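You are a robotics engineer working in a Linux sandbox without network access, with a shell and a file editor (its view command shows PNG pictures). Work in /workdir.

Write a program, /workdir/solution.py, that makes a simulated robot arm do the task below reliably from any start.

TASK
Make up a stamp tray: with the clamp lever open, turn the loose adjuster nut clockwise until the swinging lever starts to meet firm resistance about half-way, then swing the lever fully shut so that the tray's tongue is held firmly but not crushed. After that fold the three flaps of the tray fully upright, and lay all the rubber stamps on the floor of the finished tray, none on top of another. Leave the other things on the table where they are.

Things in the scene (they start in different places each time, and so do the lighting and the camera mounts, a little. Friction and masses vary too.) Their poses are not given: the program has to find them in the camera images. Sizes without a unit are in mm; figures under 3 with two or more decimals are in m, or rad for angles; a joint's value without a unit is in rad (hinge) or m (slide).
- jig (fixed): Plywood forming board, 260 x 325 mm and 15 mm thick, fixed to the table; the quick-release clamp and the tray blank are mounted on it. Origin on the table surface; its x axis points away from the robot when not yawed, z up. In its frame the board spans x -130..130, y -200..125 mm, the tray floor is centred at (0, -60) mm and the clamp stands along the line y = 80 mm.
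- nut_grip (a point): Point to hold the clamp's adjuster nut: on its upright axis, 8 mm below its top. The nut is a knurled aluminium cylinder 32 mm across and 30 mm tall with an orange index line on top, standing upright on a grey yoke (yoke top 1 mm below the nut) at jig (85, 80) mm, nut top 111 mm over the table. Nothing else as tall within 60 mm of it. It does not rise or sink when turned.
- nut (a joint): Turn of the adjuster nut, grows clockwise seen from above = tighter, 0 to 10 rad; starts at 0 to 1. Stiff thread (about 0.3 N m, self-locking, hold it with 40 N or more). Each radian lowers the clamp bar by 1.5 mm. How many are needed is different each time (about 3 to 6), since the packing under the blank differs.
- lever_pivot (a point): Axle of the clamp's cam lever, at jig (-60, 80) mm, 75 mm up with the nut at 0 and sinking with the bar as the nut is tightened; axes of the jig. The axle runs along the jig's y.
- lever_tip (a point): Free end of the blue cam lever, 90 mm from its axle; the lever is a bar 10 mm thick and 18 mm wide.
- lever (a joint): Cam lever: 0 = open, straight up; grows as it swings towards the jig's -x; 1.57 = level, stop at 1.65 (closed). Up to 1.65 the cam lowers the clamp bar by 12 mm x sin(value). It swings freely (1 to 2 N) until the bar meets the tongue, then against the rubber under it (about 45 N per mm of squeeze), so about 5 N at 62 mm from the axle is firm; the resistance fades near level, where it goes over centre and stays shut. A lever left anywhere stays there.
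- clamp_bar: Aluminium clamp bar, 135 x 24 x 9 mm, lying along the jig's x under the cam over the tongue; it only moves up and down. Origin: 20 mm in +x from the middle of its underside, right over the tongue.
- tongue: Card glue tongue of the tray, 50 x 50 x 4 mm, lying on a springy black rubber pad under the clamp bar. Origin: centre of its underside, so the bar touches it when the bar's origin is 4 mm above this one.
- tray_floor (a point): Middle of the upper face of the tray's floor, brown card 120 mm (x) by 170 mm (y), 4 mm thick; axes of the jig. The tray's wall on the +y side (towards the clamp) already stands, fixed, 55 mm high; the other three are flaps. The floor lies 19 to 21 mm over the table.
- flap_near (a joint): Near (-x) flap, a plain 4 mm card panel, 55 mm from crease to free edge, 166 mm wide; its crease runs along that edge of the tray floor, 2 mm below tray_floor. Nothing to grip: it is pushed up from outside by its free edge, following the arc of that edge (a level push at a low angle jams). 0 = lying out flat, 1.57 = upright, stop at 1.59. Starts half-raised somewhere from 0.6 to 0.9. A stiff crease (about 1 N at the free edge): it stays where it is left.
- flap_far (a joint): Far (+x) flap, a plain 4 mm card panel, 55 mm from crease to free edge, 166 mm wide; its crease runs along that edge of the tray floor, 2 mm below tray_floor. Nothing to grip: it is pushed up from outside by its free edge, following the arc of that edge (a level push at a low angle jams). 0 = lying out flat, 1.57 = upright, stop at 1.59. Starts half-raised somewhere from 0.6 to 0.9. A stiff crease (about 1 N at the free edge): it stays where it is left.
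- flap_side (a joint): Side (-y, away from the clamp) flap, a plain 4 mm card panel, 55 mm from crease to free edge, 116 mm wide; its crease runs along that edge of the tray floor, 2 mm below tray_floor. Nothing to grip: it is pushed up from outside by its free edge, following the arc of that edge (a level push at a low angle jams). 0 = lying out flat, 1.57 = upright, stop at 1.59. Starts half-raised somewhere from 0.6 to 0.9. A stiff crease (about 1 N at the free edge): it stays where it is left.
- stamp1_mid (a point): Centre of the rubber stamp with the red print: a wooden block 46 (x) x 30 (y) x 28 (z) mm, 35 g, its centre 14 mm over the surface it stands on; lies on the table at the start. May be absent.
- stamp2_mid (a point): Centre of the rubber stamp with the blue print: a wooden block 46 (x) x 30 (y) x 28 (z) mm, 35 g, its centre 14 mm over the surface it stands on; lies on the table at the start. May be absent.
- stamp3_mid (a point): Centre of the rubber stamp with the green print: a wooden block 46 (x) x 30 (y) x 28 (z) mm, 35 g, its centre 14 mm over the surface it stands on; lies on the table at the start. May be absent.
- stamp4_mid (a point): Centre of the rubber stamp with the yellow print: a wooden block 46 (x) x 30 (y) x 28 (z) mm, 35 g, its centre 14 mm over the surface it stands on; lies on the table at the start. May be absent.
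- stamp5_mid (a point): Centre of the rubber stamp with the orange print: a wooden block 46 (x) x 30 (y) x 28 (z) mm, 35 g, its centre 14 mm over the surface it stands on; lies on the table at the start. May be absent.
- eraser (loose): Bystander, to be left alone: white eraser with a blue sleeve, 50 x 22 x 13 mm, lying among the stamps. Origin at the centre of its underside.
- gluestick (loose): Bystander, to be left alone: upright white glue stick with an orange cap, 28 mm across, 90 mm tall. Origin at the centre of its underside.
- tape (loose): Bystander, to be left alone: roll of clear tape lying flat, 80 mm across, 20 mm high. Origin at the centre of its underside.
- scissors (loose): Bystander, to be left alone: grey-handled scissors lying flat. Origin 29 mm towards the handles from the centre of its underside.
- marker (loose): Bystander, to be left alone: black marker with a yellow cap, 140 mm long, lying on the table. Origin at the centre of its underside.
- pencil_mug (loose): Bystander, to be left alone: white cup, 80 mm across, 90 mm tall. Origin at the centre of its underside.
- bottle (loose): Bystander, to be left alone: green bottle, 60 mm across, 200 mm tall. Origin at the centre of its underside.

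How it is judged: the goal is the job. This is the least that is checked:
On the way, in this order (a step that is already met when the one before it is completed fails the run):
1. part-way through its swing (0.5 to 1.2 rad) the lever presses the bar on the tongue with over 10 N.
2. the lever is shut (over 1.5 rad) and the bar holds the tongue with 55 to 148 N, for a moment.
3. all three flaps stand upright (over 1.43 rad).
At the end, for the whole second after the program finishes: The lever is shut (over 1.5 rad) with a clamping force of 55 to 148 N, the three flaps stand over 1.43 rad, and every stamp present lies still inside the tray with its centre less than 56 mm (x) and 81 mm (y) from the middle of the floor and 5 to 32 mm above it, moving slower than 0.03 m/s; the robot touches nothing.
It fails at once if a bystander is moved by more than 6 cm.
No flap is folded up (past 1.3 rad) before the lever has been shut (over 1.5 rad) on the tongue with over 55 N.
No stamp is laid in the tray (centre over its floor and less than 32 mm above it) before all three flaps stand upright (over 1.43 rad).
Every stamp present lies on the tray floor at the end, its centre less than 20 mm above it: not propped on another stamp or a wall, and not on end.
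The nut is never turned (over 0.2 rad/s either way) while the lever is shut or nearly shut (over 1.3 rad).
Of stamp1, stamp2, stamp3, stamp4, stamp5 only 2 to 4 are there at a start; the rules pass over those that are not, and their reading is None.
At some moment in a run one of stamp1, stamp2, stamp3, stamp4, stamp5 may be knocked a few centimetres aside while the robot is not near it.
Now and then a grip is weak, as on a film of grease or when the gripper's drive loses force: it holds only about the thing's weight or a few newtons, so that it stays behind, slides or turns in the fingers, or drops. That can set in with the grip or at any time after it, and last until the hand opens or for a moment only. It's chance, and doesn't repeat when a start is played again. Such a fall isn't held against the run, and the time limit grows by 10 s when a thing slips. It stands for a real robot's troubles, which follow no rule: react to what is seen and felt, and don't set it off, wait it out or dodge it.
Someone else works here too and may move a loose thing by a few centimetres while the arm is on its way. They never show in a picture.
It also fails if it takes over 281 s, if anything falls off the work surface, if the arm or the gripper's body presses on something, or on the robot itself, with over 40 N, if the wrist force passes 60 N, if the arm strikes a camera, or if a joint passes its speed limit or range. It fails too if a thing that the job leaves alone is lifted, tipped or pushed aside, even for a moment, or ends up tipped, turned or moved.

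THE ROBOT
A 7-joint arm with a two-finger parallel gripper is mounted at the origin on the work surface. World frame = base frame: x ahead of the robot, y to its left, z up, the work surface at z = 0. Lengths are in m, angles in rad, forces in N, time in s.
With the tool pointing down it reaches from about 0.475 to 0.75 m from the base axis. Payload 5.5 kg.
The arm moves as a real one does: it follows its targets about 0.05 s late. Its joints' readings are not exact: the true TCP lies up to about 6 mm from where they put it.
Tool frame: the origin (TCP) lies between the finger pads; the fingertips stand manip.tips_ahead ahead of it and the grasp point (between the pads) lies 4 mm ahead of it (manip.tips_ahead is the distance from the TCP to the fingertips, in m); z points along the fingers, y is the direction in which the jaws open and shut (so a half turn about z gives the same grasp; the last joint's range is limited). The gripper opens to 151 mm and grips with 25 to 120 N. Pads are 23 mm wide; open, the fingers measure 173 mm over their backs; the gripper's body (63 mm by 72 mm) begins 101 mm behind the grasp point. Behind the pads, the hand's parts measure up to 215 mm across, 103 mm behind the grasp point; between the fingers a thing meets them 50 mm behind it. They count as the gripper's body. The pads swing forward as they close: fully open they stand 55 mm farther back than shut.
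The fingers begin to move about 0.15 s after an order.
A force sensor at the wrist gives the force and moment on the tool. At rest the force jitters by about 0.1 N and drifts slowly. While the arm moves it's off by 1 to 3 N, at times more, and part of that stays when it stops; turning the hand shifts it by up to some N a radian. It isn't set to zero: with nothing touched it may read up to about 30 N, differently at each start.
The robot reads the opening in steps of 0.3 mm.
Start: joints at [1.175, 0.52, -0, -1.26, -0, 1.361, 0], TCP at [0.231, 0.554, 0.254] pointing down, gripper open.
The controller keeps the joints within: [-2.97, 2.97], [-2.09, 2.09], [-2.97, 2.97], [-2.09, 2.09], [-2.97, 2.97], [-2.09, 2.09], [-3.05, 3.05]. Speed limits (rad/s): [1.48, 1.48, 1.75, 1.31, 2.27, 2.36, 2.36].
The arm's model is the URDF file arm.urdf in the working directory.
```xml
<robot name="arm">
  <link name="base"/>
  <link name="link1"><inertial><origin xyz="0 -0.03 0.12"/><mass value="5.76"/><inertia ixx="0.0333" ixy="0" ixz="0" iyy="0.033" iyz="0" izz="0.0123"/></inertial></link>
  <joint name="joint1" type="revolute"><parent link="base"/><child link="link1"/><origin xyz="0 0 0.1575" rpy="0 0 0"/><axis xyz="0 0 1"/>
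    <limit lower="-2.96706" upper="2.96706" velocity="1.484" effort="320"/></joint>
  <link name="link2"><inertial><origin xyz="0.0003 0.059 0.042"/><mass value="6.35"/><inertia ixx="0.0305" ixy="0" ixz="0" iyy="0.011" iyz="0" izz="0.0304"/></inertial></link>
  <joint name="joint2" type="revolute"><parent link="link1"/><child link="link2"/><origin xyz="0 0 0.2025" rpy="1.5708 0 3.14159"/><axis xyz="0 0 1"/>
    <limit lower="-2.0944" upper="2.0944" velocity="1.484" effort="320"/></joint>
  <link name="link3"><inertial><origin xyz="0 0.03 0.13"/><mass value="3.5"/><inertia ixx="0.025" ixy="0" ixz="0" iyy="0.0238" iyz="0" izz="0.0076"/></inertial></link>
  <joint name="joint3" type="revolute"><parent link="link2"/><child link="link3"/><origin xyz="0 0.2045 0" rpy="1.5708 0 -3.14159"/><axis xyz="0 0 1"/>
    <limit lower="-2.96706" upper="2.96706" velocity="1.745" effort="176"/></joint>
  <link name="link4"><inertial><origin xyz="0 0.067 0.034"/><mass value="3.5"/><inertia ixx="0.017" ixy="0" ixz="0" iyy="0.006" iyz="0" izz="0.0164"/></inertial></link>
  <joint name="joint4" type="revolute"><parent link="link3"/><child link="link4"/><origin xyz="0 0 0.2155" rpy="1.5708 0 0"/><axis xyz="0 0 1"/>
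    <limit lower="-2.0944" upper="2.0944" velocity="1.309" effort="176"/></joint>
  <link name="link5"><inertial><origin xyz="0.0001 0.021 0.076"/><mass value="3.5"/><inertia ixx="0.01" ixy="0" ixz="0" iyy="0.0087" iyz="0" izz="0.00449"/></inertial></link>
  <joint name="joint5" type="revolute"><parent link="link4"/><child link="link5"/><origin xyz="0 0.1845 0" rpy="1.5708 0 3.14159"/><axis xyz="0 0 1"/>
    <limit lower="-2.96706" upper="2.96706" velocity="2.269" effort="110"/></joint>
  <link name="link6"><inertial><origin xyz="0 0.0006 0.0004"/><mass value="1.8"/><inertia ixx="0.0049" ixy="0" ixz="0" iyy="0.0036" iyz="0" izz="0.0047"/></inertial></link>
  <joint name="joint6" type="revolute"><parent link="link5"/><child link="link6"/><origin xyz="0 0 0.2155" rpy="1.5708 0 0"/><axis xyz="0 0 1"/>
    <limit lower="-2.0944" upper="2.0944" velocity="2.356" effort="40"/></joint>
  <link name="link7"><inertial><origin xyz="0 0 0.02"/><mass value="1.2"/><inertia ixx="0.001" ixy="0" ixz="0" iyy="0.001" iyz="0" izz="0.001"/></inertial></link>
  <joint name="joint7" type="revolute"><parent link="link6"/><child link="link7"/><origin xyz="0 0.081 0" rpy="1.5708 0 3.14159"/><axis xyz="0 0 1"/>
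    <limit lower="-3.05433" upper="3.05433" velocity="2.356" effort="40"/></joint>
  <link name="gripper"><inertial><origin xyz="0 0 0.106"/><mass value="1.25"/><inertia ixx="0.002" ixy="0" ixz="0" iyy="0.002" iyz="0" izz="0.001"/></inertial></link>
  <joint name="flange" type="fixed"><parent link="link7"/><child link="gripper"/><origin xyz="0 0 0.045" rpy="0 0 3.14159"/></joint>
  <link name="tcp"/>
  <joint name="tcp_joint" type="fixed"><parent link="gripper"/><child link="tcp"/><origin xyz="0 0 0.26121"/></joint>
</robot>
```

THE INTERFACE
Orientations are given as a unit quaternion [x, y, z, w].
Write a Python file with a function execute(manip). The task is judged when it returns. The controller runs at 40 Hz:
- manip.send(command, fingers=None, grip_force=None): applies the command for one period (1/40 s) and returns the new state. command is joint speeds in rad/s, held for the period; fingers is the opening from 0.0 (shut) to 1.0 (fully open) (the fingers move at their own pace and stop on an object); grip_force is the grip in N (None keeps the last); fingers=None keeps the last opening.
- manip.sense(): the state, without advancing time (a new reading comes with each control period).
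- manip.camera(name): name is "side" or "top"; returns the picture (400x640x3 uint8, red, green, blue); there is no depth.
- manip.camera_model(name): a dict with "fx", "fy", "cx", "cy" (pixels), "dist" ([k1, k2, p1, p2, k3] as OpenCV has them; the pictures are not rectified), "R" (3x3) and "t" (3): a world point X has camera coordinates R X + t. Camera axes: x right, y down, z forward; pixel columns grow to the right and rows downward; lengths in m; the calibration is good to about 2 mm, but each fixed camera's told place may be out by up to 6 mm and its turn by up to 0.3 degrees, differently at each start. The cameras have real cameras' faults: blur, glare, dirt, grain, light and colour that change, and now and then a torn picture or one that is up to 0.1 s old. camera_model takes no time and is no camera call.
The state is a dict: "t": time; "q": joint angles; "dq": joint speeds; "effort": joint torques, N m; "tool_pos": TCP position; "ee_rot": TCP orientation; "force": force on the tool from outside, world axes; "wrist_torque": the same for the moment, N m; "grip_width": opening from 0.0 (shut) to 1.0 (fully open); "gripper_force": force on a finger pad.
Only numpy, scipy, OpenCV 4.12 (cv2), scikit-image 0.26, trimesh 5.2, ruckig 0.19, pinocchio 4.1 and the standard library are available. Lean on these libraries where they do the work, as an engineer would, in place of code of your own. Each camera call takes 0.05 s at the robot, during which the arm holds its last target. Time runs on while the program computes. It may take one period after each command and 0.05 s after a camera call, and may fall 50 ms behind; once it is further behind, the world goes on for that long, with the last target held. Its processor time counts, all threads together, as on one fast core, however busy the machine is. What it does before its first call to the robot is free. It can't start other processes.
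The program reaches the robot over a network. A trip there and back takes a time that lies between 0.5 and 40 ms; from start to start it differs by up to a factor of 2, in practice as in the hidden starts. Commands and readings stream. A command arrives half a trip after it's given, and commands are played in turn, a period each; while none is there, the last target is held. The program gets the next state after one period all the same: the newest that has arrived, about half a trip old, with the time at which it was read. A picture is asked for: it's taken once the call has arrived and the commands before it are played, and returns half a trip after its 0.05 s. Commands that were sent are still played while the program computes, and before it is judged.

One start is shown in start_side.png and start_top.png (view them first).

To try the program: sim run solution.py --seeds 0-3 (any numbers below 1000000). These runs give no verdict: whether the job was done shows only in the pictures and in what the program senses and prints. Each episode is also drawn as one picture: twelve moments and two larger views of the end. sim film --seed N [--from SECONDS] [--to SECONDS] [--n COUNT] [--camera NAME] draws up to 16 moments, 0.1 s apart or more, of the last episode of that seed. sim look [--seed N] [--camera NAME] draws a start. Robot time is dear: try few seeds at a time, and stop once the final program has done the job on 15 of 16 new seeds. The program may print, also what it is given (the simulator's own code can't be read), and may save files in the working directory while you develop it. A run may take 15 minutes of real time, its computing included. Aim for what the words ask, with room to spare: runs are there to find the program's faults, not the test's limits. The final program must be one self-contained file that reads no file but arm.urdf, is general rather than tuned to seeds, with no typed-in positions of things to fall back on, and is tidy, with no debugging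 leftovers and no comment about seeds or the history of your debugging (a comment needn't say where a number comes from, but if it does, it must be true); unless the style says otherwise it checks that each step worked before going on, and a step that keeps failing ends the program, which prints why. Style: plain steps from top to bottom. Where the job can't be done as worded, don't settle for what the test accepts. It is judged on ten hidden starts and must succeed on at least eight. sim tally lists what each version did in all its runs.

```bash
cd /workdir; ls -la; sim --help; nproc; python -V
```

View /workdir/start_side.png

View /workdir/start_top.png

```text
total 784
drwxr-xr-x  3 agent agent   4096 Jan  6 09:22 .
drwxr-xr-x 23 root  root    4096 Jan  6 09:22 ..
-rw-r--r--  1 agent agent   3295 Jan  1  1970 arm.urdf
drwxr-xr-x  2 agent agent   4096 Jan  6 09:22 pics
-rw-r--r--  1 agent agent 429581 Jan  1  1970 start_side.png
-rw-r--r--  1 agent agent 355753 Jan  1  1970 start_top.png
usage: sim [-h] {run,look,film,tally} ...

positional arguments:
  {run,look,film,tally}

options:
  -h, --help            show this help message and exit
4
Python 3.13.15
```

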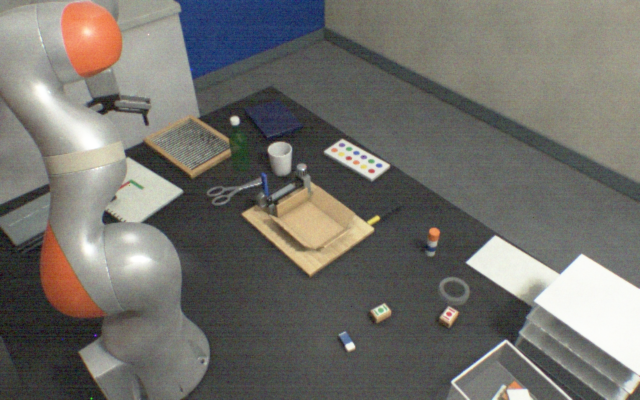

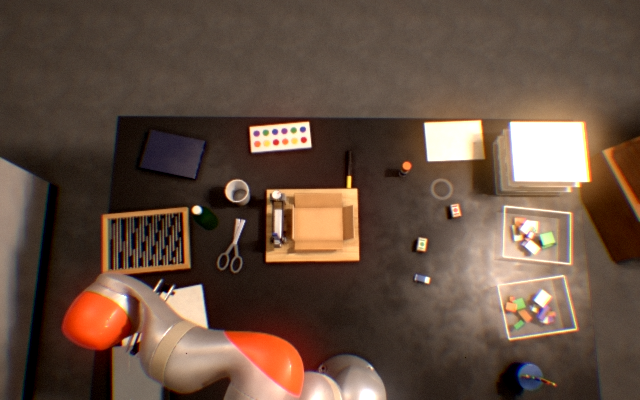

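```bash
cd /workdir; for c in run look film tally; do sim $c --help; done; ls pics; cat arm.urdf | head -5; python -c "import matplotlib" ; pip list 2>/dev/null
```

```bash
cd /workdir; time sim look --seed 1; sim look --seed 2 --camera top; ls -la pics
```

```text
usage: sim run [-h] [--seeds SEEDS] [--film] program

positional arguments:
  program

options:
  -h, --help     show this help message and exit
  --seeds SEEDS
  --film
usage: sim look [-h] [--seed SEED] [--camera CAMERA]

options:
  -h, --help       show this help message and exit
  --seed SEED
  --camera CAMERA
usage: sim film [-h] [--seed SEED] [--from START] [--to STOP] [--n N]
                [--camera CAMERA]

options:
  -h, --help       show this help message and exit
  --seed SEED
  --from START
  --to STOP
  --n N
  --camera CAMERA
usage: sim tally [-h] [program]

positional arguments:
  program

options:
  -h, --help  show this help message and exit
<robot name="arm">
  <link name="base"/>
  <link name="link1"><inertial><origin xyz="0 -0.03 0.12"/><mass value="5.76"/><inertia ixx="0.0333" ixy="0" ixz="0" iyy="0.033" iyz="0" izz="0.0123"/></inertial></link>
  <joint name="joint1" type="revolute"><parent link="base"/><child link="link1"/><origin xyz="0 0 0.1575" rpy="0 0 0"/><axis xyz="0 0 1"/>
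    <limit lower="-2.96706" upper="2.96706" velocity="1.484" effort="320"/></joint>
Traceback (most recent call last):
  File "<string>", line 1, in <module>
    import matplotlib
ModuleNotFoundError: No module named 'matplotlib'
```

```text
picture: /workdir/pics/look_1.png
picture: /workdir/pics/look_2.png
total 696
drwxr-xr-x 2 agent agent   4096 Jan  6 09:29 .
drwxr-xr-x 3 agent agent   4096 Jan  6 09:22 ..
-rw-r--r-- 1 agent agent 252397 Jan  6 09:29 look_1.png
-rw-r--r-- 1 agent agent 449046 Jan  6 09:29 look_2.png

real	0m1.887s
user	0m0.020s
sys	0m0.008s
```

View /workdir/pics/look_1.png

View /workdir/pics/look_2.png

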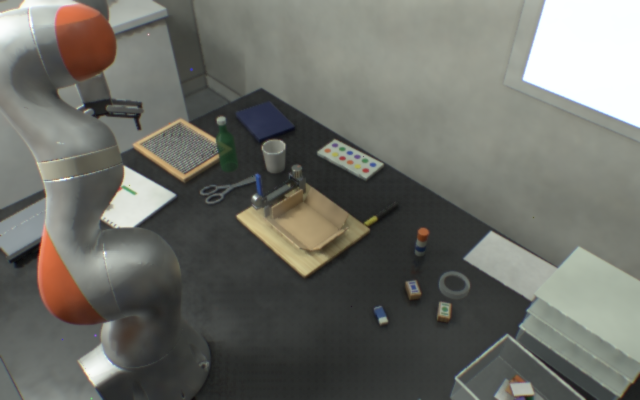

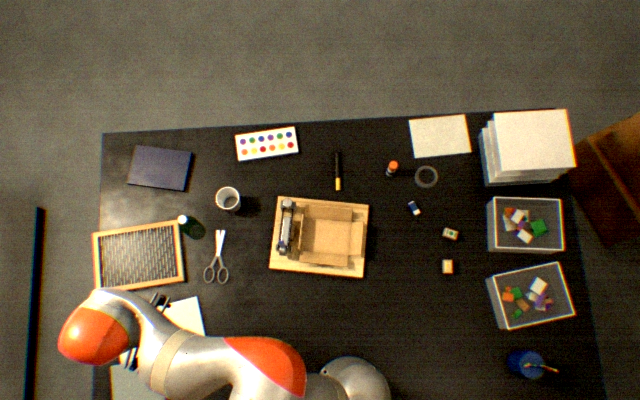

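```bash
cd /workdir; mkdir -p data; cat > grab.py <<'E'
import numpy as np, pickle, time, os
def execute(manip):
    d={'tips':manip.tips_ahead,'s':manip.sense()}
    for c in ('top','side'):
        d[c]=[manip.camera(c) for i in range(5)]
        d[c+'_m']=manip.camera_model(c)
    d['s2']=manip.sense()
    n=len([f for f in os.listdir('data') if f.startswith('g')])
    name='data/g_%d.pkl'%(time.time_ns())
    pickle.dump(d,open(name,'wb'))
    print(name, d['tips'],d['s'],d['s2']['t'],d['top_m'],d['side_m'],[a for a in dir(manip) if a[0]!='_'])
E
time sim run grab.py --seeds 0-1; ls data pics
```

```text
seed 0: ran (1.86 s)
  peaks (forces smoothed over 0.04 s; joint_speed as a share of its limit): {'wrist_N': 0.03, 'joint_speed': 0.0}
  printed:
    data/g_1799227794794620320.pkl 0.022 {'t': 0.0, 'q': array([ 1.17498714e+00,  5.20193065e-01,  2.46357480e-05, -1.26019478e+00,
           -1.29193460e-08,  1.36116610e+00,  2.43681433e-05]), 'dq': array([-0.00143872, -0.00059716, -0.0013327 , -0.00043231,  0.00059778,
            0.0015055 ,  0.00016594]), 'effort': array([-1.15160477e-02, -5.79184754e+01, -3.99287599e-01,  2.72480224e+01,
           -7.06279560e-01,  3.17891811e-02,  1.09403350e-02]), 'tool_pos': array([0.23132819, 0.55363612, 0.25400761]), 'ee_rot': array([ 8.32333376e-01,  5.54275339e-01,  1.27208414e-05, -1.58200705e-05]), 'force': array([  8.53818361,  16.42143843, -27.50661331]), 'wrist_torque': array([ 0.39868691, -0.49926724, -0.1755891 ]), 'gripper_force': 0.0, 'grip_width': 0.9995490716180371} 0.5583 {'fx': 507.00000000000006, 'fy': 507.00000000000006, 'cx': 324.61111111111114, 'cy': 216.16666666666666, 'dist': array([-0.0055,  0.    ,  0.    ,  0.    ,  0.    ]), 'R': array([[-0.01890256, -0.99981865, -0.00231699],
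           [-0.9743371 ,  0.01894059, -0.22429549],
           [ 0.2242987 , -0.00198223, -0.97451843]]), 't': array([0.05582918, 0.59226575, 1.64879828])} {'fx': 509.6444444444445, 'fy': 509.28888888888895, 'cx': 318.7, 'cy': 203.67777777777778, 'dist': array([0., 0., 0., 0., 0.]), 'R': array([[ 0.75043334, -0.66092045,  0.00582748],
           [-0.4492584 , -0.51653175, -0.7289457 ],
           [ 0.4847852 ,  0.54440712, -0.68454671]]), 't': array([-0.40718827,  0.36939919,  1.21890226])} ['PlanningError', 'camera', 'camera_model', 'send', 'sense', 'tips_ahead']
seed 1: ran (1.86 s)
  peaks (forces smoothed over 0.04 s; joint_speed as a share of its limit): {'wrist_N': 0.03, 'joint_speed': 0.0}
  printed:
    data/g_1799227794369841056.pkl 0.022 {'t': 0.0, 'q': array([ 1.17500272e+00,  5.20207344e-01,  2.90567929e-06, -1.26021029e+00,
            4.38872014e-06,  1.36120731e+00, -6.43022975e-06]), 'dq': array([-1.22638494e-03, -5.79171506e-05,  1.43756724e-03,  8.23833355e-04,
            7.80049991e-04,  4.03336083e-04,  5.81931347e-04]), 'effort': array([-9.91216942e-03, -5.79065410e+01, -3.93550308e-01,  2.72622289e+01,
           -6.95648568e-01,  3.63728181e-02,  1.07534748e-02]), 'tool_pos': array([0.23131997, 0.55361271, 0.25399297]), 'ee_rot': array([ 8.32326002e-01,  5.54286412e-01, -1.50282155e-05,  6.56156148e-06]), 'force': array([  2.4484768 , -15.64715829,  -7.09273967]), 'wrist_torque': array([-0.16990395,  0.05775827, -0.19717496]), 'gripper_force': 0.0, 'grip_width': 0.9995490716180371} 0.5583 {'fx': 507.00000000000006, 'fy': 507.00000000000006, 'cx': 324.61111111111114, 'cy': 216.16666666666666, 'dist': array([-0.0055,  0.    ,  0.    ,  0.    ,  0.    ]), 'R': array([[-0.03288854, -0.99941001, -0.00989847],
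           [-0.97282219,  0.03428169, -0.22900165],
           [ 0.22920588,  0.00209792, -0.9733757 ]]), 't': array([0.08211182, 0.58683335, 1.67008176])} {'fx': 509.6444444444445, 'fy': 509.28888888888895, 'cx': 318.7, 'cy': 203.67777777777778, 'dist': array([0., 0., 0., 0., 0.]), 'R': array([[ 0.73320225, -0.67972973, -0.01954356],
           [-0.48042333, -0.49744899, -0.72231429],
           [ 0.48125657,  0.53899164, -0.69128874]]), 't': array([-0.38479914,  0.38983568,  1.22437287])} ['PlanningError', 'camera', 'camera_model', 'send', 'sense', 'tips_ahead']
2 run
data:
g_1799227794369841056.pkl
g_1799227794794620320.pkl

pics:
look_1.png
look_2.png

real	0m4.857s
user	0m0.018s
sys	0m0.007s
```

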